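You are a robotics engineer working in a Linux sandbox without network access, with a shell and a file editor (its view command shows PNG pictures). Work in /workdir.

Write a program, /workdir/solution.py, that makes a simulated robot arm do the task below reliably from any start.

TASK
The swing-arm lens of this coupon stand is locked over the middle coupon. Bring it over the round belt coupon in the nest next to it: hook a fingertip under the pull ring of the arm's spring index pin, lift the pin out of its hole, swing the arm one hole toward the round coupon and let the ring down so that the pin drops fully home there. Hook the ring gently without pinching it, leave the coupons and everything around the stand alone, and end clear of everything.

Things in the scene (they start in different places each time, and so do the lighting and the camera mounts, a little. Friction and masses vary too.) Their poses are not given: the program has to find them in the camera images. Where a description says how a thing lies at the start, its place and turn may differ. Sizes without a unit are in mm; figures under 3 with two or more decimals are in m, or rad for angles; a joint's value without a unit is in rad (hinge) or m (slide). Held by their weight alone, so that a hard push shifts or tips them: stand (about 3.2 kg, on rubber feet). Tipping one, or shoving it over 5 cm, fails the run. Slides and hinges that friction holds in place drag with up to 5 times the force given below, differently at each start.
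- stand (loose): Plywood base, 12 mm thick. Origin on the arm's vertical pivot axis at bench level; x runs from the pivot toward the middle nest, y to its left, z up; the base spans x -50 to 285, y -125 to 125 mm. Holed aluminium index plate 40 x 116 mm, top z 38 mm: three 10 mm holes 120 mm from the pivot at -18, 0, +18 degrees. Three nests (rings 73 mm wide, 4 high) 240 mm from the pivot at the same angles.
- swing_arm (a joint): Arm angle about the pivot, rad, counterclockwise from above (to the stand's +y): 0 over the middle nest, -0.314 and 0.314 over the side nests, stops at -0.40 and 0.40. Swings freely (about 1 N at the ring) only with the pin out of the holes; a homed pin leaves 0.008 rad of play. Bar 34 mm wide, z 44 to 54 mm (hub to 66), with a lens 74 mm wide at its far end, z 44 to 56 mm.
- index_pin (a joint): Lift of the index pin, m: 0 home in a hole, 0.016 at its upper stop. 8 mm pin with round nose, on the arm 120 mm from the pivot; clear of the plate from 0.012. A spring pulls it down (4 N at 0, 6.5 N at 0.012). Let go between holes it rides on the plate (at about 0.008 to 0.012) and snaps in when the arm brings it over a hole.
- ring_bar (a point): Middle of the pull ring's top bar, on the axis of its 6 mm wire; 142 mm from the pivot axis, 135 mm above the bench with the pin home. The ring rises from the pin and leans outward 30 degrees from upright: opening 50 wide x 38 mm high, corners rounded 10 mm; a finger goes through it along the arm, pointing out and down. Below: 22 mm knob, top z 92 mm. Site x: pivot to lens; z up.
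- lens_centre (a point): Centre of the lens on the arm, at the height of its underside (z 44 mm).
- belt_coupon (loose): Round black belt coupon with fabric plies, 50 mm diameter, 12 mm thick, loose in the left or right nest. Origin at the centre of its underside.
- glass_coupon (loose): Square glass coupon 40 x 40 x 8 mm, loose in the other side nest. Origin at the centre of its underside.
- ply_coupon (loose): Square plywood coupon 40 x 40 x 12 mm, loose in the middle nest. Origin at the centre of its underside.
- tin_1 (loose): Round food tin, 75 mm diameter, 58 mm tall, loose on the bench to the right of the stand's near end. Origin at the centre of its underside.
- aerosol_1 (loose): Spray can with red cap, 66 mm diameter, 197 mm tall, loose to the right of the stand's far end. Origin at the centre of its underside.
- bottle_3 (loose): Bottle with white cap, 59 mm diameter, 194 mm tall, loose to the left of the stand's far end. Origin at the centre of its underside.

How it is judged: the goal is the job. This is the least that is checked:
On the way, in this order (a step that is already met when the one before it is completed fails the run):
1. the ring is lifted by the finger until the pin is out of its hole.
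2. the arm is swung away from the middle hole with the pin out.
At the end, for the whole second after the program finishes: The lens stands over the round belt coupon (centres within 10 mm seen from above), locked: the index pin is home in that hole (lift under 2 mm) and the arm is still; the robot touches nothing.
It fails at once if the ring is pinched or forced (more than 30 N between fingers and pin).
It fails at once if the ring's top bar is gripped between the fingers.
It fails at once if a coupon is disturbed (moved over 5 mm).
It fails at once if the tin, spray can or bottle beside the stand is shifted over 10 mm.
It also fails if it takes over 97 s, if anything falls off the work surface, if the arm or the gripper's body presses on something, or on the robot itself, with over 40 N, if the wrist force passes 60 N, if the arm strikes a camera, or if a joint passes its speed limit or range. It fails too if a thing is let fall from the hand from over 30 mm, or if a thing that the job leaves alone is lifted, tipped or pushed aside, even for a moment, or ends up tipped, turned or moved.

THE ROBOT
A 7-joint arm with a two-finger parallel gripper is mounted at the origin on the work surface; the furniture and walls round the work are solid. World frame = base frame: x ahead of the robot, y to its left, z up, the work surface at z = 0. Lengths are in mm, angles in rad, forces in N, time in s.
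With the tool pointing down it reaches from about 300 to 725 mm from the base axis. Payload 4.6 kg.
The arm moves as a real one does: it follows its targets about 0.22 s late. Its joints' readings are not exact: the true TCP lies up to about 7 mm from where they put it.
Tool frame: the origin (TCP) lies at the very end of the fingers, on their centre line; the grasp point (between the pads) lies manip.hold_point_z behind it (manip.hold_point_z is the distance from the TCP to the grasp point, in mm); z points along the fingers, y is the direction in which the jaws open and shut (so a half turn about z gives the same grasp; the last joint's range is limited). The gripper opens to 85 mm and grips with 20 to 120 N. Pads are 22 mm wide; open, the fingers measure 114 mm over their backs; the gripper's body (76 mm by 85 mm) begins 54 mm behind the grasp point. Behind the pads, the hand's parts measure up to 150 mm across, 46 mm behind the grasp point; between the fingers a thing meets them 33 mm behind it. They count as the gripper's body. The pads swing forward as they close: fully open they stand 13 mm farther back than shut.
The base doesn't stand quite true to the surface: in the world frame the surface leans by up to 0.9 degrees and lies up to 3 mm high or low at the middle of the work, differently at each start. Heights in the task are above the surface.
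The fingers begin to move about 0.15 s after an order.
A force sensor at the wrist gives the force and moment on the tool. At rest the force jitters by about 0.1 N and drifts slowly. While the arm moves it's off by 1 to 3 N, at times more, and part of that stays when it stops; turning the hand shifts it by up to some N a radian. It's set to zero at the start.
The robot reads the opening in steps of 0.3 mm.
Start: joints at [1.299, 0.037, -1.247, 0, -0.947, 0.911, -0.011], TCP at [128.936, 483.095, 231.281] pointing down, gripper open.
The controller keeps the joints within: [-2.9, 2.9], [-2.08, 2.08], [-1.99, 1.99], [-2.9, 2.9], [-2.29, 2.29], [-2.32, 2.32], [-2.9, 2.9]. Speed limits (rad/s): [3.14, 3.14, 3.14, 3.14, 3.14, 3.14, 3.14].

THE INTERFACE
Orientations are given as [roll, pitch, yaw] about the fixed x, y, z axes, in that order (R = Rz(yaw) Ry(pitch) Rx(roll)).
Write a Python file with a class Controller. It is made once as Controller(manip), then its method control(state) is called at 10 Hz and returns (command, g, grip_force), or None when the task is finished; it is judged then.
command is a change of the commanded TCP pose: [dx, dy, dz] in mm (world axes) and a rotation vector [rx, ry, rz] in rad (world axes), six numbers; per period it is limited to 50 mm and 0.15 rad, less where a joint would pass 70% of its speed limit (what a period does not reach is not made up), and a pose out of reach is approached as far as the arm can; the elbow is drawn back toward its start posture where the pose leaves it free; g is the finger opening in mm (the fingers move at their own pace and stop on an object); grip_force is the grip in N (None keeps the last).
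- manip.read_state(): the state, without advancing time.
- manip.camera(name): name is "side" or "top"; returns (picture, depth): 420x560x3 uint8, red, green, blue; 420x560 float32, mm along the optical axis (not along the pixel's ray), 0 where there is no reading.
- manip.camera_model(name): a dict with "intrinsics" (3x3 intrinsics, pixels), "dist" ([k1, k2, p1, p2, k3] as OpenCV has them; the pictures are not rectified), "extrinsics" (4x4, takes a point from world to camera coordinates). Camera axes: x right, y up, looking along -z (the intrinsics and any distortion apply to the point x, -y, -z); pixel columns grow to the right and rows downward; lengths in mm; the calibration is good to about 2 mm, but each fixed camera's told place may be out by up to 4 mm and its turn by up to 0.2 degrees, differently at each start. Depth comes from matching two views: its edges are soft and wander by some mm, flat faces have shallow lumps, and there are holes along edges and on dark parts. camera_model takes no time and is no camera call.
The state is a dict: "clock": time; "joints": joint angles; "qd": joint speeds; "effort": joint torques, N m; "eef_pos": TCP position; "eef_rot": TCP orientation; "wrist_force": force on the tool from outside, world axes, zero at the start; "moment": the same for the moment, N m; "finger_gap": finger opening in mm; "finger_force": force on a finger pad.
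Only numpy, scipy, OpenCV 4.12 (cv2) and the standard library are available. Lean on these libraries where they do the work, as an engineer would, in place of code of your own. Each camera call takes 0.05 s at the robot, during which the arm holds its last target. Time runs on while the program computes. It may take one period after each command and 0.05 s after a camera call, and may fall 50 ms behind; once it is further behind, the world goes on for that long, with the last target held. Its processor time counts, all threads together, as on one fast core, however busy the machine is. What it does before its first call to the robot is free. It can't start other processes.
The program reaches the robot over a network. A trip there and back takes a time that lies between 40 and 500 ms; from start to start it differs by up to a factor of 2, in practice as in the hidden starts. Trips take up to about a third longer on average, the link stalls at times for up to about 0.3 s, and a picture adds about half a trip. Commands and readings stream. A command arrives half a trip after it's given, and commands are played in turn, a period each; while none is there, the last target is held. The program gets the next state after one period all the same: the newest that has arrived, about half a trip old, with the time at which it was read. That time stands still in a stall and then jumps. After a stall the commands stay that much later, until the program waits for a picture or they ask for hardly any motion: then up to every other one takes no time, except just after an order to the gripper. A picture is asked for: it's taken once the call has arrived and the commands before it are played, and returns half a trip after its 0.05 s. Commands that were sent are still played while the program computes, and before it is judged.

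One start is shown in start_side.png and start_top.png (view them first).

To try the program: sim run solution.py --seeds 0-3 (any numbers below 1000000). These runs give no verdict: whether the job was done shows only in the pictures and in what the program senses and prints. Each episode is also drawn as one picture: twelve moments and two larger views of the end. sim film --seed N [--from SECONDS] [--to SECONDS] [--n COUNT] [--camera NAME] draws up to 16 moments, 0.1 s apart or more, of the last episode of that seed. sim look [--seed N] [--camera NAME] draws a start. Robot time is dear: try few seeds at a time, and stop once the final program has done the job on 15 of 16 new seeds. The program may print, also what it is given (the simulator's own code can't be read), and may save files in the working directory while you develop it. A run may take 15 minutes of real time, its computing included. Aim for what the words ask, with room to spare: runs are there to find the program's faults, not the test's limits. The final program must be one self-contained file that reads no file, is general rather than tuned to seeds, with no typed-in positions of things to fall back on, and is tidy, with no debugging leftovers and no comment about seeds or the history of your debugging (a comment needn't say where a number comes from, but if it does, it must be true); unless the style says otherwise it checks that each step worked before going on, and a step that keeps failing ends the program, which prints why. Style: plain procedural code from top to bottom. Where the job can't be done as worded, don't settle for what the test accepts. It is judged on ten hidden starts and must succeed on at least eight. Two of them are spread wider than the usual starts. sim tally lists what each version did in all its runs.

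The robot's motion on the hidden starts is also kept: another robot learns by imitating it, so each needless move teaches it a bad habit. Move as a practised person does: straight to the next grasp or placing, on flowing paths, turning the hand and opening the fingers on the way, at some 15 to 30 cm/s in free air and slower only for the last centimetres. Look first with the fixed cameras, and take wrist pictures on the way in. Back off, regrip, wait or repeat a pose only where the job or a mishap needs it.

View /workdir/start_side.png

View /workdir/start_top.png

```bash
cd /workdir; ls -la; sim --help; sim run --help; sim look --help; sim film --help; python3 -c "import matplotlib; print('mpl')"; nproc
```

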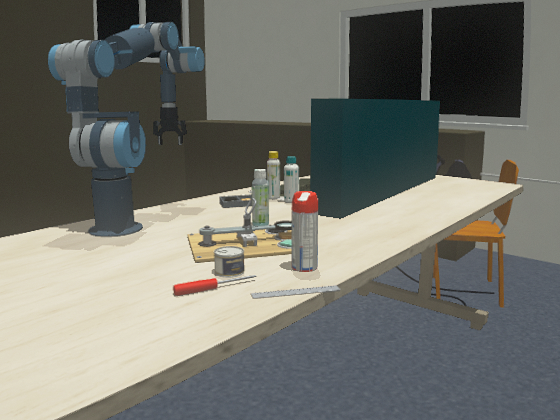

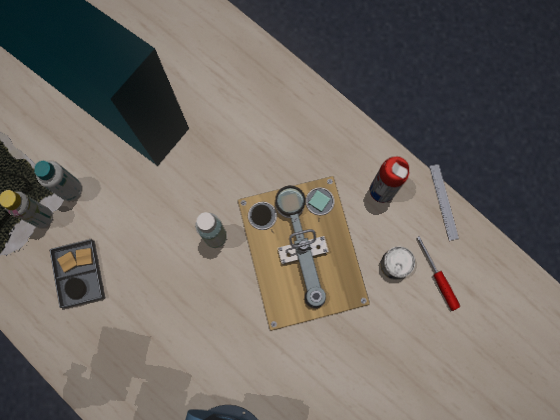

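```text
total 616
drwxr-xr-x  3 agent agent   4096 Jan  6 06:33 .
drwxr-xr-x 23 root  root    4096 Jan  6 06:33 ..
drwxr-xr-x  2 agent agent   4096 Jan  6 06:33 pics
-rw-r--r--  1 agent agent 330760 Jan  1  1970 start_side.png
-rw-r--r--  1 agent agent 283557 Jan  1  1970 start_top.png
usage: sim [-h] {run,look,film,tally} ...

positional arguments:
  {run,look,film,tally}

options:
  -h, --help            show this help message and exit
usage: sim run [-h] [--seeds SEEDS] [--film] program

positional arguments:
  program

options:
  -h, --help     show this help message and exit
  --seeds SEEDS
  --film
usage: sim look [-h] [--seed SEED] [--camera CAMERA]

options:
  -h, --help       show this help message and exit
  --seed SEED
  --camera CAMERA
usage: sim film [-h] [--seed SEED] [--from START] [--to STOP] [--n N]
                [--camera CAMERA]

options:
  -h, --help       show this help message and exit
  --seed SEED
  --from START
  --to STOP
  --n N
  --camera CAMERA
4
Traceback (most recent call last):
  File "<string>", line 1, in <module>
    import matplotlib; print('mpl')
    ^^^^^^^^^^^^^^^^^
ModuleNotFoundError: No module named 'matplotlib'
```

```bash
cd /workdir; mkdir -p data; cat > grab.py <<'E'
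import numpy as np, pickle, time, os
class Controller:
    def __init__(self, manip):
        self.m=manip
        print([a for a in dir(manip) if not a.startswith('_')], manip.hold_point_z)
    def control(self, s):
        d={'state':s}
        for n in ('top','side'):
            d[n]=[self.m.camera(n) for i in range(3)]
            d[n+'_model']=self.m.camera_model(n)
        print(s, d['top_model'], d['side_model'], self.m.read_state()['clock'])
        k=len(os.listdir('/workdir/data'))
        pickle.dump(d,open('/workdir/data/g_%d.pkl'%int(abs(d['top_model']['extrinsics'][0][3])*1000),'wb'))
        return None
E
sim run grab.py --seeds 0-3; ls data pics
```

```text
seed 0: ran (2.88 s)
  peaks (forces smoothed over 0.04 s; joint_speed as a share of its limit): {'wrist_N': 0.05, 'joint_speed': 0.0}
  printed:
    ['Unreachable', 'camera', 'camera_model', 'hold_point_z', 'read_state'] 18.700000000000003
    {'clock': 0.0, 'joints': array([ 1.29869468e+00,  3.71126169e-02, -1.24720127e+00,  6.08934157e-05,
           -9.47183664e-01,  9.10680108e-01, -1.12895275e-02]), 'qd': array([-1.25026280e-03, -1.31855693e-03, -8.46235417e-04, -7.56829640e-05,
            6.68190124e-04,  2.21822202e-03,  6.69893025e-05]), 'effort': array([-1.05083835e-01, -5.64596461e+01,  4.83058883e+01, -3.01491885e+00,
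            6.90700652e+00,  8.20101280e-02,  2.39340833e-02]), 'eef_pos': array([128.86139902, 482.92335198, 231.05636986]), 'eef_rot': array([-3.14152766e+00,  5.84312428e-04,  1.30996755e+00]), 'wrist_force': array([0., 0., 0.]), 'moment': array([-0.00301075, -0.00194746, -0.00452864]), 'finger_force': 0.0, 'finger_gap': 85.43999999999998} {'intrinsics': array([[573.81700614,   0.        , 281.91580642],
           [  0.        , 573.81700614, 210.56370829],
           [  0.        ,   0.        ,   1.        ]]), 'dist': array([-0.15580331,  0.        ,  0.        ,  0.        ,  0.        ]), 'extrinsics': array([[-2.77181278e-03, -9.99971204e-01, -7.06453657e-03,
            -1.23833501e+02],
           [ 9.76685529e-01, -4.22359724e-03,  2.14633496e-01,
            -5.48459577e+02],
           [-2.14657153e-01, -6.30490677e-03,  9.76669112e-01,
            -1.30423365e+03],
           [ 0.00000000e+00,  0.00000000e+00,  0.00000000e+00,
             1.00000000e+00]])} {'intrinsics': array([[462.72164682,   0.        , 273.69498378],
           [  0.        , 462.72164682, 207.78832252],
           [  0.        ,   0.        ,   1.        ]]), 'dist': array([-0.16083554,  0.        ,  0.        ,  0.        ,  0.        ]), 'extrinsics': array([[ 9.97844052e-01, -6.18646420e-02, -2.19092007e-02,
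            -5.26836280e+02],
           [ 3.33182087e-02,  1.89902464e-01,  9.81237459e-01,
            -9.82618365e+01],
           [-5.65432930e-02, -9.79851938e-01,  1.91554263e-01,
            -1.55809349e+03],
           [ 0.00000000e+00,  0.00000000e+00,  0.00000000e+00,
             1.00000000e+00]])} 1.5083
seed 1: ran (3.63 s)
  peaks (forces smoothed over 0.04 s; joint_speed as a share of its limit): {'wrist_N': 0.04, 'joint_speed': 0.0}
  printed:
    ['Unreachable', 'camera', 'camera_model', 'hold_point_z', 'read_state'] 18.700000000000003
    {'clock': 0.0, 'joints': array([ 1.29870607e+00,  3.71241719e-02, -1.24703575e+00,  5.57976678e-05,
           -9.47185142e-01,  9.10699693e-01, -1.13029842e-02]), 'qd': array([-0.00124946, -0.00091964,  0.00253   ,  0.00132923,  0.00079371,
            0.00102262,  0.00087743]), 'effort': array([-6.66333867e-01, -5.56315117e+01,  5.26145665e+01, -2.49330916e+00,
            7.05967556e+00,  5.07478292e-02,  2.34759308e-02]), 'eef_pos': array([128.87105324, 482.97029783, 231.1314986 ]), 'eef_rot': array([-3.14153404e+00,  4.51468649e-04,  1.30999095e+00]), 'wrist_force': array([0., 0., 0.]), 'moment': array([ 0.00446891, -0.01022465,  0.00302507]), 'finger_force': 0.0, 'finger_gap': 85.43999999999998} {'intrinsics': array([[573.81700614,   0.        , 281.91580642],
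           [  0.        , 573.81700614, 210.56370829],
           [  0.        ,   0.        ,   1.        ]]), 'dist': array([-0.15580331,  0.        ,  0.        ,  0.        ,  0.        ]), 'extrinsics': array([[-1.89815602e-02, -9.99804508e-01,  5.53583040e-03,
            -1.35514287e+02],
           [ 9.83744021e-01, -1.76871829e-02,  1.78703287e-01,
            -5.20410753e+02],
           [-1.78570438e-01,  8.83790725e-03,  9.83887438e-01,
            -1.31546550e+03],
           [ 0.00000000e+00,  0.00000000e+00,  0.00000000e+00,
             1.00000000e+00]])} {'intrinsics': array([[462.72164682,   0.        , 273.69498378],
           [  0.        , 462.72164682, 207.78832252],
           [  0.        ,   0.        ,   1.        ]]), 'dist': array([-0.16083554,  0.        ,  0.        ,  0.        ,  0.        ]), 'extrinsics': array([[ 9.98580370e-01, -4.80767963e-02, -2.29317788e-02,
            -5.26900151e+02],
           [ 3.33933113e-02,  2.29634108e-01,  9.72703996e-01,
            -6.94381550e+01],
           [-4.14985733e-02, -9.72088884e-01,  2.30913556e-01,
            -1.56616913e+03],
           [ 0.00000000e+00,  0.00000000e+00,  0.00000000e+00,
             1.00000000e+00]])} 2.175
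seed 2: ran (3.18 s)
  peaks (forces smoothed over 0.04 s; joint_speed as a share of its limit): {'wrist_N': 0.03, 'joint_speed': 0.0}
  printed:
    ['Unreachable', 'camera', 'camera_model', 'hold_point_z', 'read_state'] 18.700000000000003
    {'clock': 0.0, 'joints': array([ 1.29870990e+00,  3.71172015e-02, -1.24720618e+00,  6.00592755e-05,
           -9.47188616e-01,  9.10702885e-01, -1.12983671e-02]), 'qd': array([ 0.00062073, -0.00030106,  0.00056771, -0.00102342,  0.0010368 ,
            0.00069836,  0.00019269]), 'effort': array([ 2.84960319e-02, -5.66356524e+01,  4.82917025e+01, -2.43471880e+00,
            5.14258228e+00,  9.35466445e-02, -4.14559504e-03]), 'eef_pos': array([128.8510392 , 482.91307843, 231.05114268]), 'eef_rot': array([-3.14152804e+00,  6.21541544e-04,  1.30999138e+00]), 'wrist_force': array([0., 0., 0.]), 'moment': array([ 0.00112548,  0.00587169, -0.00319794]), 'finger_force': 0.0, 'finger_gap': 85.43999999999998} {'intrinsics': array([[573.81700614,   0.        , 281.91580642],
           [  0.        , 573.81700614, 210.56370829],
           [  0.        ,   0.        ,   1.        ]]), 'dist': array([-0.15580331,  0.        ,  0.        ,  0.        ,  0.        ]), 'extrinsics': array([[-2.42188436e-02, -9.99546514e-01, -1.78945246e-02,
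            -1.24387370e+02],
           [ 9.77103430e-01, -2.74522656e-02,  2.10986396e-01,
            -5.34380385e+02],
           [-2.11381962e-01, -1.23749548e-02,  9.77325190e-01,
            -1.32973847e+03],
           [ 0.00000000e+00,  0.00000000e+00,  0.00000000e+00,
             1.00000000e+00]])} {'intrinsics': array([[462.72164682,   0.        , 273.69498378],
           [  0.        , 462.72164682, 207.78832252],
           [  0.        ,   0.        ,   1.        ]]), 'dist': array([-0.16083554,  0.        ,  0.        ,  0.        ,  0.        ]), 'extrinsics': array([[ 9.98404822e-01, -5.42516065e-02, -1.56388613e-02,
            -5.38549661e+02],
           [ 2.56775794e-02,  1.89611162e-01,  9.81523443e-01,
            -1.06717545e+02],
           [-5.02839210e-02, -9.80359307e-01,  1.90701748e-01,
            -1.56439754e+03],
           [ 0.00000000e+00,  0.00000000e+00,  0.00000000e+00,
             1.00000000e+00]])} 1.8
seed 3: ran (2.74 s)
  peaks (forces smoothed over 0.04 s; joint_speed as a share of its limit): {'wrist_N': 0.03, 'joint_speed': 0.0}
  printed:
    ['Unreachable', 'camera', 'camera_model', 'hold_point_z', 'read_state'] 18.700000000000003
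    {'clock': 0.0, 'joints': array([ 1.29869801e+00,  3.71866404e-02, -1.24721293e+00,  5.68583515e-05,
           -9.47172587e-01,  9.10694366e-01, -1.12962543e-02]), 'qd': array([ 1.50113375e-04,  5.85297063e-04, -2.63368686e-04, -8.68279062e-04,
            7.76623630e-05, -6.35363899e-04, -1.67089518e-04]), 'effort': array([ 8.24386089e-01, -5.12714743e+01,  4.82897782e+01, -2.33892839e+00,
            6.91013218e+00,  9.97709728e-02,  2.89401422e-02]), 'eef_pos': array([128.85919225, 482.91463926, 231.01491639]), 'eef_rot': array([-3.14153053e+00,  6.73208680e-04,  1.30997646e+00]), 'wrist_force': array([0., 0., 0.]), 'moment': array([-0.00297425, -0.00413475, -0.00632275]), 'finger_force': 0.0, 'finger_gap': 85.43999999999998} {'intrinsics': array([[573.81700614,   0.        , 281.91580642],
           [  0.        , 573.81700614, 210.56370829],
           [  0.        ,   0.        ,   1.        ]]), 'dist': array([-0.15580331,  0.        ,  0.        ,  0.        ,  0.        ]), 'extrinsics': array([[ 1.90169141e-02, -9.99810673e-01, -4.12008327e-03,
            -1.46083192e+02],
           [ 9.77035600e-01,  1.77087005e-02,  2.12338971e-01,
            -5.25658657e+02],
           [-2.12225808e-01, -8.06349998e-03,  9.77187386e-01,
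            -1.31939505e+03],
           [ 0.00000000e+00,  0.00000000e+00,  0.00000000e+00,
             1.00000000e+00]])} {'intrinsics': array([[462.72164682,   0.        , 273.69498378],
           [  0.        , 462.72164682, 207.78832252],
           [  0.        ,   0.        ,   1.        ]]), 'dist': array([-0.16083554,  0.        ,  0.        ,  0.        ,  0.        ]), 'extrinsics': array([[ 9.97321357e-01, -5.99841357e-02,  4.18570646e-02,
            -5.42493995e+02],
           [-2.79839343e-02,  2.15806806e-01,  9.76035000e-01,
            -4.18155679e+01],
           [-6.75796553e-02, -9.74591877e-01,  2.13550144e-01,
            -1.55966031e+03],
           [ 0.00000000e+00,  0.00000000e+00,  0.00000000e+00,
             1.00000000e+00]])} 1.375
4 run
data:
g_123833.pkl
g_124387.pkl
g_135514.pkl
g_146083.pkl

pics:
```

```bash
cd /workdir; cat > v.py <<'E'
import pickle,glob,cv2,numpy as np
rows=[];rows2=[]
for f in ['123833','135514','124387','146083']:
    d=pickle.load(open('data/g_%s.pkl'%f,'rb'))
    im,dp=d['top'][0]
    rows.append(im[...,::-1]); rows2.append(d['side'][0][0][...,::-1])
cv2.imwrite('a.png',np.vstack([np.hstack(rows[:2]),np.hstack(rows[2:])]))
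cv2.imwrite('b.png',np.vstack([np.hstack(rows2[:2]),np.hstack(rows2[2:])]))
d=pickle.load(open('data/g_123833.pkl','rb'))
im,dp=d['top'][0]
c=cv2.resize(im[150:350,210:410,::-1],None,fx=4,fy=4,interpolation=cv2.INTER_CUBIC)
x=dp[150:350,210:410]
med=np.median(x)
e=cv2.applyColorMap(np.clip((med+40-x)*255/190,0,255).astype(np.uint8),cv2.COLORMAP_TURBO);e[x==0]=0
cv2.imwrite('c.png',np.hstack([c,cv2.resize(e,None,fx=4,fy=4,interpolation=cv2.INTER_NEAREST)]))
print(np.std(d['top'][0][1]-d['top'][1][1]), np.median(np.abs(d['top'][0][1]-d['top'][1][1])), np.std(d['top'][0][0].astype(float)-d['top'][1][0]))
E
python3 v.py; ls -R pics . | head -30
```

View /workdir/a.png

View /workdir/b.png

View /workdir/c.png

```text
262.4394 3.7074585 1.0067049352039725
.:
a.png
b.png
c.png
data
grab.py
pics
start_side.png
start_top.png
v.py

./data:
g_123833.pkl
g_124387.pkl
g_135514.pkl
g_146083.pkl

./pics:

pics:
```

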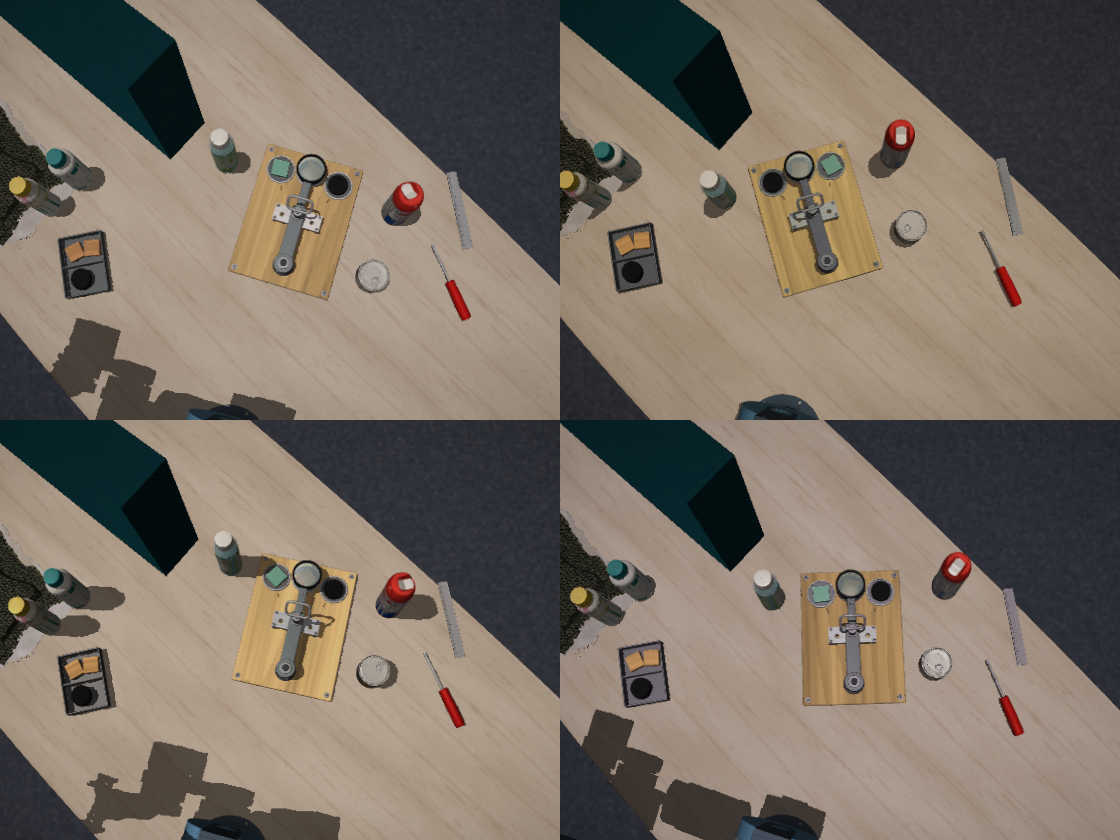

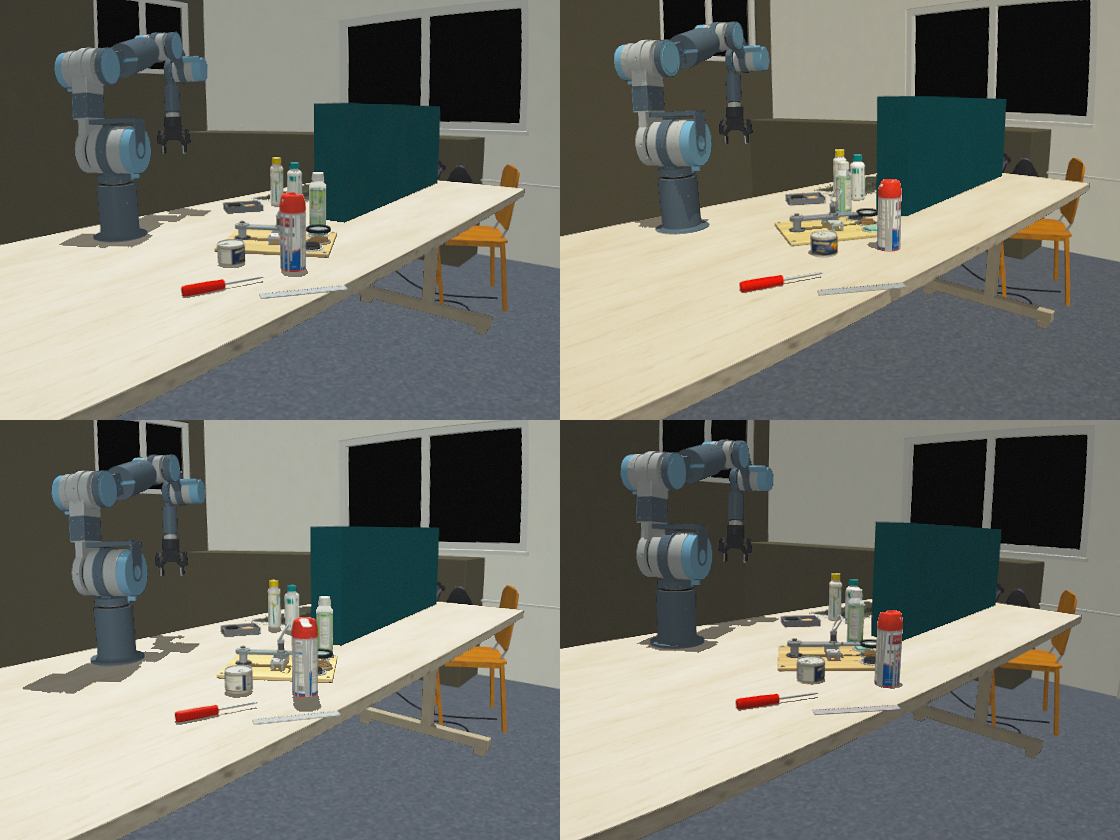

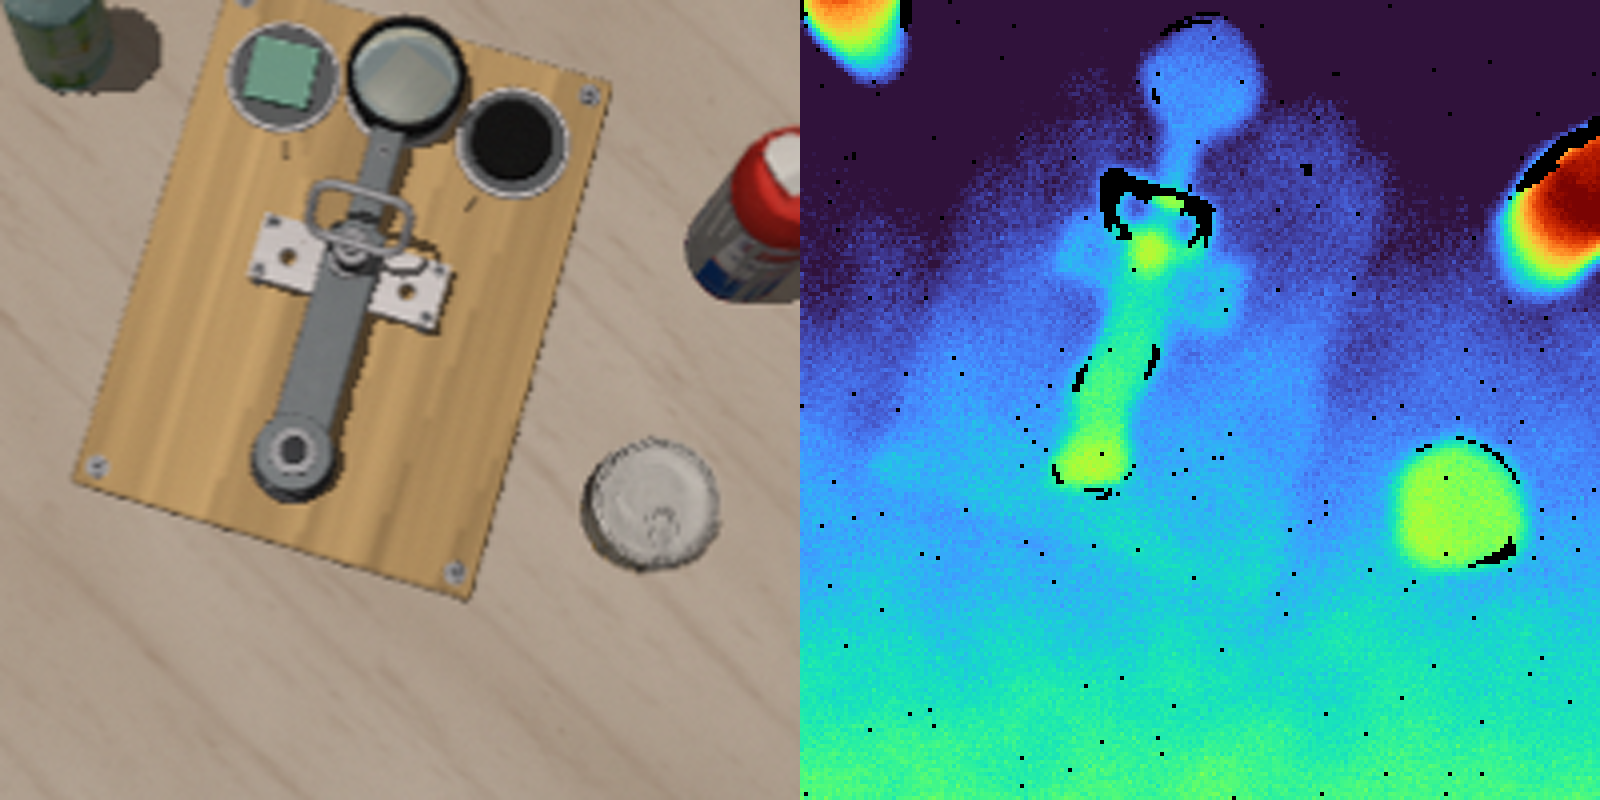

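```bash
cd /workdir; cat > p.py <<'E'
import pickle,glob,cv2,numpy as np,time
from scipy.optimize import least_squares
from scipy.spatial.transform import Rotation as Rot
FLIP=np.array([1.,-1,-1])
def project(model,P):
    E=model['extrinsics']; c=(P.reshape(-1,3)@E[:3,:3].T+E[:3,3])*FLIP
    xy=c[:,:2]/c[:,2:]; r2=(xy**2).sum(1,keepdims=True); K=model['intrinsics']
    return (xy*(1+model['dist'][0]*r2)*K[0,0]+K[:2,2]).reshape(P.shape[:-1]+(2,))
def cloud(model,depth):
    v,u=np.nonzero(depth>0)
    xy=cv2.undistortPoints(np.c_[u,v].astype(np.float32)[:,None],model['intrinsics'],model['dist'])[:,0]
    c=np.c_[xy,np.ones(len(xy))]*depth[v,u][:,None]*FLIP
    E=model['extrinsics']; return (c-E[:3,3])@E[:3,:3]
def plane(P):
    Q=P[(np.abs(P[:,2])<25)&(np.hypot(P[:,0]-450,P[:,1]+100)<450)][::5]
    A=np.c_[Q[:,:2],np.ones(len(Q))]; k=np.ones(len(Q),bool)
    for t in (10,6,5,5,5):
        c=np.linalg.lstsq(A[k],Q[k,2],rcond=None)[0]; k=np.abs(A@c-Q[:,2])<t
    return c,np.std((A@c-Q[:,2])[k])
if __name__=='__main__':
  out=[]
  for f in ['123833','135514','124387','146083']:
    d=pickle.load(open('data/g_%s.pkl'%f,'rb'))
    for n in ('top','side'):
      m=d[n+'_model'];E=m['extrinsics'];print(n,'cam',-E[:3,3]@E[:3,:3])
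      for i in range(2):
        P=cloud(m,d[n][i][1]);c,s=plane(P);print('  ',np.degrees(c[:2]).round(2),(c@[550,-130,1]).round(1),(c@[0,0,1]).round(1),s.round(2))
    m=d['top_model'];P=cloud(m,d['top'][0][1]);c,s=plane(P)
    X,Y=np.meshgrid(np.arange(850,250,-1.),np.arange(200,-450,-1.),indexing='ij')
    uv=project(m,np.dstack([X,Y,c[0]*X+c[1]*Y+c[2]+12])).astype(np.float32)
    out.append(cv2.remap(d['top'][0][0][...,::-1],uv,None,cv2.INTER_CUBIC))
  cv2.imwrite('a.png',np.vstack([np.hstack(out[:2]),np.hstack(out[2:])]))
E
python3 p.py
```

View /workdir/a.png

```text
top cam [ 255.36620645 -134.36947904 1390.64768927]
   [0.01 0.48] 8.8 9.8 2.57
   [0.02 0.47] 9.0 9.9 2.6
side cam [  440.87462048 -1540.63329517   383.33508291]
   [-0.29  0.56] 2.1 6.1 2.27
   [-0.32  0.7 ] 2.4 7.1 2.23
top cam [ 274.47544321 -133.0664331  1388.01927662]
   [-0.76  0.09] -1.4 6.2 2.61
   [-0.74  0.06] -1.6 5.6 2.59
side cam [  463.47713307 -1531.84190074   417.10969508]
   [-0.89 -0.05] -0.4 8.0 2.29
   [-0.78  0.05] 0.2 7.8 2.26
top cam [ 238.04966283 -155.45636741 1410.10803899]
   [0.31 0.62] 7.9 6.3 2.62
   [0.3  0.67] 8.0 6.6 2.61
side cam [  461.76678487 -1542.65403466   394.65681409]
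   [0.18 0.64] 3.2 3.0 2.36
   [0.24 0.74] 3.6 3.0 2.35
top cam [ 236.3555928  -147.38574436 1400.31214079]
   [0.8  0.18] 11.5 4.3 2.57
   [0.79 0.1 ] 11.3 4.0 2.57
side cam [  434.46937748 -1543.5492147    396.58634724]
   [ 0.72 -0.04] -4.5 -11.5 2.33
   [0.68 0.15] -4.2 -10.4 2.43
```

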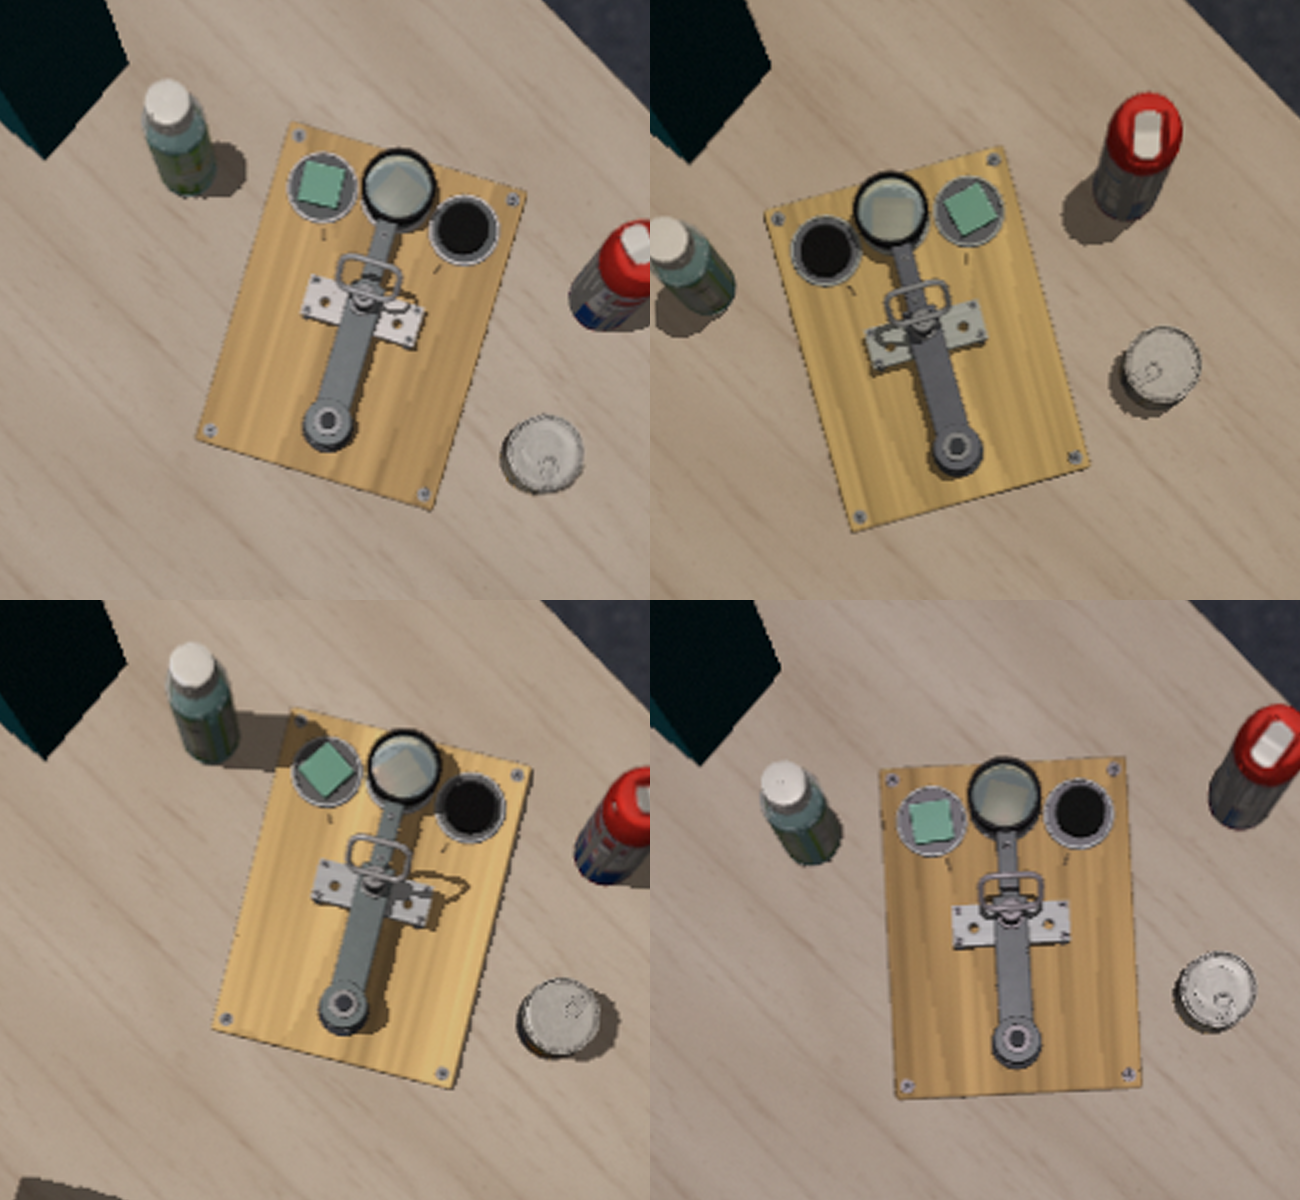

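```bash
cd /workdir; cat > kin_test.py <<'E'
import numpy as np, pickle
from scipy.spatial.transform import Rotation as Rot
def ori(yaw,dip):
    z=np.array([np.cos(dip),0,-np.sin(dip)]);y=np.array([np.sin(dip),0,np.cos(dip)])
    return Rot.from_euler('z',yaw)*Rot.from_matrix(np.c_[np.cross(y,z),y,z])
class Controller:
    def __init__(self, manip):
        self.m=manip; self.g=self.run(); self.log=[];self.pics=[]
    def go(self,p,R,n):
        p0,R0=self.p.copy(),self.R; w=(R*R0.inv()).as_rotvec()
        for i in range(1,n+1):
            s=i/n; s=s*s*(3-2*s); pn=p0+s*(np.array(p)-p0); Rn=Rot.from_rotvec(s*w)*R0
            c=np.r_[pn-self.p,(Rn*self.R.inv()).as_rotvec()]; self.p,self.R=pn,Rn
            yield c
        for i in range(8): yield np.zeros(6)
        s=self.s; print(np.round(s['joints'],2),np.round(s['eef_pos']-self.p,1),np.round((Rot.from_euler('xyz',s['eef_rot'])*R.inv()).as_rotvec(),3),s['wrist_force'].round(1))
        self.pics.append((s,self.m.camera('top'),self.m.camera('side')))
    def run(self):
        self.p=self.s['eef_pos'].copy(); self.R=Rot.from_euler('xyz',self.s['eef_rot'])
        r=np.radians
        yield from self.go([400,100,330],ori(0,r(60)),30)
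        yield from self.go([500,-130,280],ori(0,r(45)),20)
        yield from self.go([540,-130,200],ori(0,r(45)),15)
        yield from self.go([540,-130,200],ori(0,r(30)),15)
        yield from self.go([540,-130,220],ori(r(30),r(35)),20)
        yield from self.go([540,-130,220],ori(r(-40),r(35)),30)
        pickle.dump((self.log,self.pics),open('/workdir/data/kin.pkl','wb'))
    def control(self, s):
        self.s=s
        c=next(self.g,None)
        if c is None: return None
        self.log.append((s,self.p.copy(),self.R.as_rotvec()))
        return c,85,None
E
sim run kin_test.py --seeds 3; ls pics
```

```text
seed 3: ran (22.07 s)
  peaks (forces smoothed over 0.04 s; joint_speed as a share of its limit): {'wrist_N': 0.53, 'joint_speed': 0.64}
  printed:
    [ 0.56 -0.79 -1.73 -0.27 -1.22  0.51 -1.12] [0.3 0.3 0.4] [ 0.001 -0.001  0.001] [-0.3 -0.   0.1]
    [-0.77 -0.76 -1.97  0.53 -1.24  0.1  -2.3 ] [0.1 0.2 0.3] [ 0.    -0.     0.001] [-0.6  0.1  0.2]
    [-0.68 -0.52 -1.98  0.53 -1.35 -0.28 -2.36] [0.1 0.1 0.3] [ 0. -0.  0.] [-0.5 -0.1  0.5]
    [-0.88 -0.23 -1.99  0.98 -2.02 -1.14 -2.9 ] [16.3  4.7 26.5] [ 0.003  0.052 -0.012] [-0.4  0.1 -0.1]
    [-0.76 -0.44 -1.99  0.83 -0.42  0.93 -2.9 ] [32.7 18.3 51.9] [-0.035  0.097 -0.039] [-0.9  0.   0. ]
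    [ 0.42 -0.37 -1.85 -0.79 -1.11  0.21 -0.34] [32.8 18.1 52. ] [ 0.079  0.067 -0.039] [ 0.  -0.1  0. ]
seed 3 drawn, picture: /workdir/pics/film_5_3.png
1 run
film_5_3.png
```

View /workdir/pics/film_5_3.png

```bash
cd /workdir; cat > fk.py <<'E'
import pickle,numpy as np,cv2
from scipy.optimize import least_squares
from scipy.spatial.transform import Rotation as Rot
np.set_printoptions(precision=3,suppress=True,linewidth=170)
log,pics=pickle.load(open('data/kin.pkl','rb'))
Q=np.array([l[0]['joints'] for l in log]);P=np.array([l[0]['eef_pos'] for l in log]);R=Rot.from_euler('xyz',[l[0]['eef_rot'] for l in log])
import itertools
best=None
Z=np.array([0,0,1.]);Y=np.array([0,1.,0])
def chain(Q,ax):
    Rs=[];C=Rot.identity(len(Q))
    for i in range(7): C=C*Rot.from_rotvec(Q[:,i:i+1]*ax[i]);Rs.append(C)
    return Rs
for sg in itertools.product([1,-1],repeat=6):
    ax=[Z,Y*sg[0],Y*sg[1],Z*sg[2],Y*sg[3],Y*sg[4],Z*sg[5]]
    T=chain(Q,ax)[-1].inv()*R; e=(T*T.mean().inv()).magnitude().mean()
    if best is None or e<best[0]: best=(e,sg,ax,T.mean())
print(best[:2],best[3].as_matrix())
Rs=chain(Q,best[2]);A=np.concatenate([np.tile(np.eye(3),(len(Q),1,1))]+[r.as_matrix() for r in Rs],2).reshape(-1,24)
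x=np.linalg.lstsq(A,P.ravel(),rcond=1e-5)[0];print(x.reshape(-1,3),np.abs(A@x-P.ravel()).max())
for l in log[::4]: print(round(l[0]['clock'],2),l[0]['joints'],l[1],l[0]['eef_pos'])
cv2.imwrite('a.png',np.vstack([np.hstack([cv2.resize(p[k][0][60:330,100:460,::-1] if k==1 else p[k][0][20:290,0:360,::-1],None,fx=1.4,fy=1.4) for p in pics[j:j+3]]) for j in (0,3) for k in (1,2)]))
E
python3 fk.py
```

View /workdir/a.png

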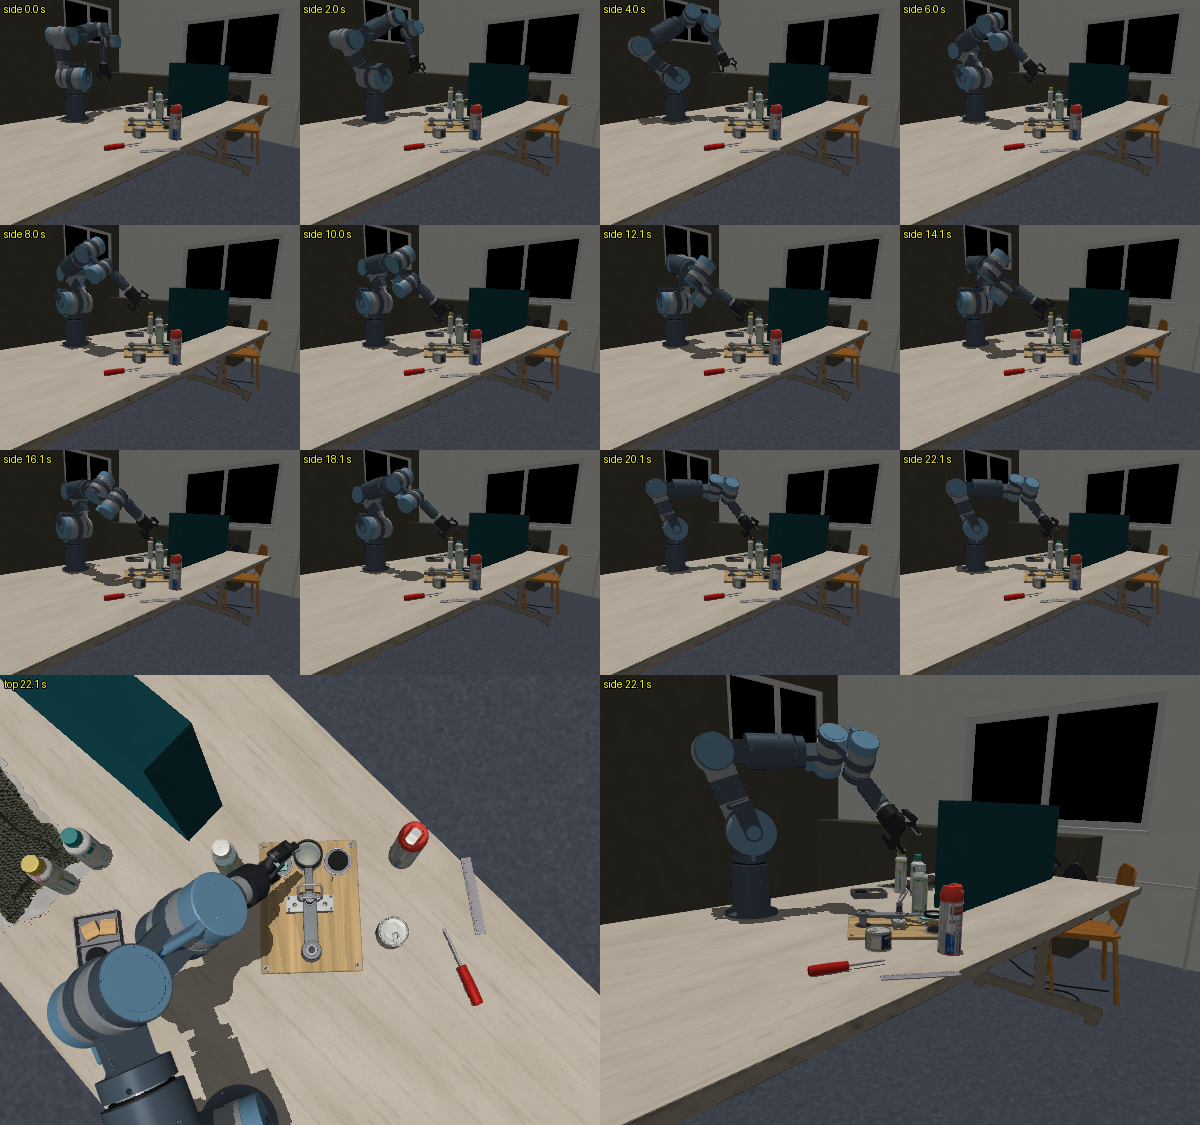

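```text
(np.float64(6.281188698624917e-16), (1, -1, 1, -1, 1, 1)) [[-1.  0.  0.]
 [-0. -1. -0.]
 [ 0. -0.  1.]]
[[  0.      0.    147.645]
 [  0.      4.28  147.645]
 [ -0.      4.28  277.35 ]
 [  0.      4.28  197.93 ]
 [ -0.     -2.4   197.93 ]
 [ -0.     -2.4   139.3  ]
 [ -0.     -2.4   183.885]
 [ -0.      0.    183.885]] 1.3784529073745944e-12
0.0 [ 1.299  0.037 -1.247  0.    -0.947  0.911 -0.011] [129.743 481.667 231.338] [128.859 482.915 231.015]
0.34 [ 1.298  0.034 -1.249 -0.001 -0.948  0.91  -0.014] [148.944 454.551 238.347] [129.482 482.201 231.753]
0.74 [ 1.284 -0.026 -1.291 -0.035 -0.978  0.892 -0.053] [187.426 400.205 252.396] [146.256 458.78  237.686]
1.14 [ 1.249 -0.154 -1.377 -0.106 -1.04   0.854 -0.146] [237.476 329.522 270.668] [182.463 408.101 250.966]
1.54 [ 1.188 -0.323 -1.483 -0.2   -1.115  0.799 -0.292] [291.383 253.393 290.347] [231.264 339.685 268.799]
1.93 [ 1.09  -0.496 -1.585 -0.288 -1.182  0.73  -0.481] [341.434 182.71  308.619] [283.839 265.794 287.917]
2.34 [ 0.93  -0.649 -1.667 -0.338 -1.225  0.644 -0.717] [379.915 128.364 322.668] [335.564 192.555 306.669]
2.73 [ 0.733 -0.742 -1.713 -0.324 -1.235  0.564 -0.944] [399.116 101.248 329.677] [374.823 135.978 321.027]
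3.14 [ 0.581 -0.781 -1.731 -0.28  -1.229  0.513 -1.097] [400. 100. 330.] [396.445 103.905 328.903]
3.53 [ 0.556 -0.786 -1.734 -0.27  -1.224  0.507 -1.121] [400. 100. 330.] [399.975 100.198 330.221]
4.44 [ 0.555 -0.787 -1.736 -0.27  -1.221  0.51  -1.122] [406.075  86.028 326.962] [400.102 100.161 330.271]
4.83 [ 0.5   -0.807 -1.756 -0.25  -1.221  0.486 -1.166] [428.175  35.198 315.913] [405.227  88.819 327.94 ]
5.23 [ 0.245 -0.87  -1.828 -0.134 -1.22   0.392 -1.371] [457.475 -32.193 301.262] [424.315  43.794 317.299]
5.64 [-0.192 -0.906 -1.916  0.121 -1.208  0.276 -1.735] [484.375 -94.062 287.812] [452.894 -21.089 301.921]
6.04 [-0.566 -0.851 -1.963  0.376 -1.224  0.17  -2.083] [ 499.275 -128.333  280.363] [481.276 -83.941 289.618]
6.42 [-0.74  -0.777 -1.973  0.508 -1.24   0.107 -2.27 ] [ 500. -130.  280.] [ 497.559 -122.591  282.372]
6.84 [-0.767 -0.76  -1.973  0.529 -1.243  0.097 -2.303] [ 500. -130.  280.] [ 499.982 -129.713  280.409]
7.79 [-0.768 -0.76  -1.974  0.53  -1.243  0.097 -2.304] [ 504.16 -130.    271.68] [ 500.081 -129.82   280.268]
8.18 [-0.759 -0.739 -1.975  0.528 -1.258  0.058 -2.307] [ 518.003 -130.     243.994] [ 504.138 -129.813  272.908]
8.58 [-0.729 -0.665 -1.979  0.523 -1.301 -0.066 -2.322] [ 532.984 -130.     214.033] [ 516.61  -129.822  247.506]
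8.99 [-0.698 -0.572 -1.982  0.524 -1.339 -0.203 -2.346] [ 540. -130.  200.] [ 531.088 -130.257  217.221]
9.4 [-0.683 -0.52  -1.983  0.53  -1.353 -0.27  -2.361] [ 540. -130.  200.] [ 539.363 -129.844  201.588]
9.78 [-0.682 -0.516 -1.983  0.531 -1.354 -0.275 -2.363] [ 540. -130.  200.] [ 540.067 -129.866  200.377]
10.65 [-0.682 -0.515 -1.983  0.532 -1.356 -0.279 -2.365] [ 540. -130.  200.] [ 540.193 -129.61   200.282]
11.06 [-0.744 -0.473 -1.985  0.614 -1.494 -0.446 -2.469] [ 540. -130.  200.] [ 540.199 -129.457  199.501]
11.45 [-0.861 -0.311 -1.989  0.823 -1.842 -0.882 -2.751] [ 540. -130.  200.] [ 540.824 -127.23   198.667]
11.84 [-0.887 -0.222 -1.991  0.955 -2.016 -1.121 -2.893] [ 540. -130.  200.] [ 549.354 -127.033  214.73 ]
12.25 [-0.88  -0.226 -1.991  0.979 -2.022 -1.141 -2.899] [ 540. -130.  200.] [ 555.868 -125.488  225.6  ]
12.66 [-0.879 -0.226 -1.991  0.98  -2.022 -1.142 -2.899] [ 540.    -130.     200.145] [ 556.339 -125.271  226.464]
13.57 [-0.883 -0.233 -1.992  0.98  -2.009 -1.116 -2.899] [ 540.    -130.     203.125] [ 556.708 -124.086  227.296]
13.96 [-0.932 -0.304 -1.992  0.95  -1.834 -0.806 -2.899] [ 540.    -130.     208.505] [ 557.912 -123.404  230.621]
14.37 [-0.962 -0.407 -1.992  0.911 -1.468 -0.244 -2.899] [ 540.    -130.     214.365] [ 561.738 -121.688  240.019]
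14.76 [-0.91  -0.458 -1.992  0.875 -1.035  0.3   -2.899] [ 540.    -130.     218.785] [ 566.707 -118.75   253.363]
15.17 [-0.812 -0.454 -1.992  0.844 -0.608  0.748 -2.899] [ 540. -130.  220.] [ 571.574 -114.68   267.155]
15.57 [-0.767 -0.441 -1.992  0.832 -0.436  0.913 -2.899] [ 540. -130.  220.] [ 572.87  -112.451  272.1  ]
15.97 [-0.761 -0.438 -1.992  0.83  -0.416  0.933 -2.899] [ 540. -130.  220.] [ 572.743 -111.742  271.902]
16.84 [-0.762 -0.441 -1.992  0.829 -0.428  0.919 -2.895] [ 540. -130.  220.] [ 573.006 -111.6    271.641]
17.23 [-0.781 -0.48  -1.991  0.812 -0.602  0.733 -2.828] [ 540. -130.  220.] [ 573.236 -111.469  271.713]
17.65 [-0.765 -0.553 -1.987  0.739 -0.895  0.366 -2.633] [ 540. -130.  220.] [ 573.321 -111.43   271.242]
18.03 [-0.604 -0.623 -1.98   0.528 -1.072  0.038 -2.262] [ 540. -130.  220.] [ 572.251 -110.252  268.869]
18.44 [-0.202 -0.65  -1.967 -0.002 -1.111 -0.122 -1.547] [ 540. -130.  220.] [ 568.541 -111.614  263.869]
18.84 [ 0.177 -0.583 -1.958 -0.509 -1.119 -0.041 -0.863] [ 540. -130.  220.] [ 570.509 -113.568  268.052]
19.24 [ 0.351 -0.468 -1.911 -0.72  -1.112  0.107 -0.503] [ 540. -130.  220.] [ 572.18  -112.958  271.254]
19.62 [ 0.407 -0.389 -1.864 -0.782 -1.107  0.191 -0.362] [ 540. -130.  220.] [ 572.558 -112.431  271.982]
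20.04 [ 0.415 -0.374 -1.855 -0.791 -1.105  0.206 -0.339] [ 540. -130.  220.] [ 572.758 -111.901  271.989]
```

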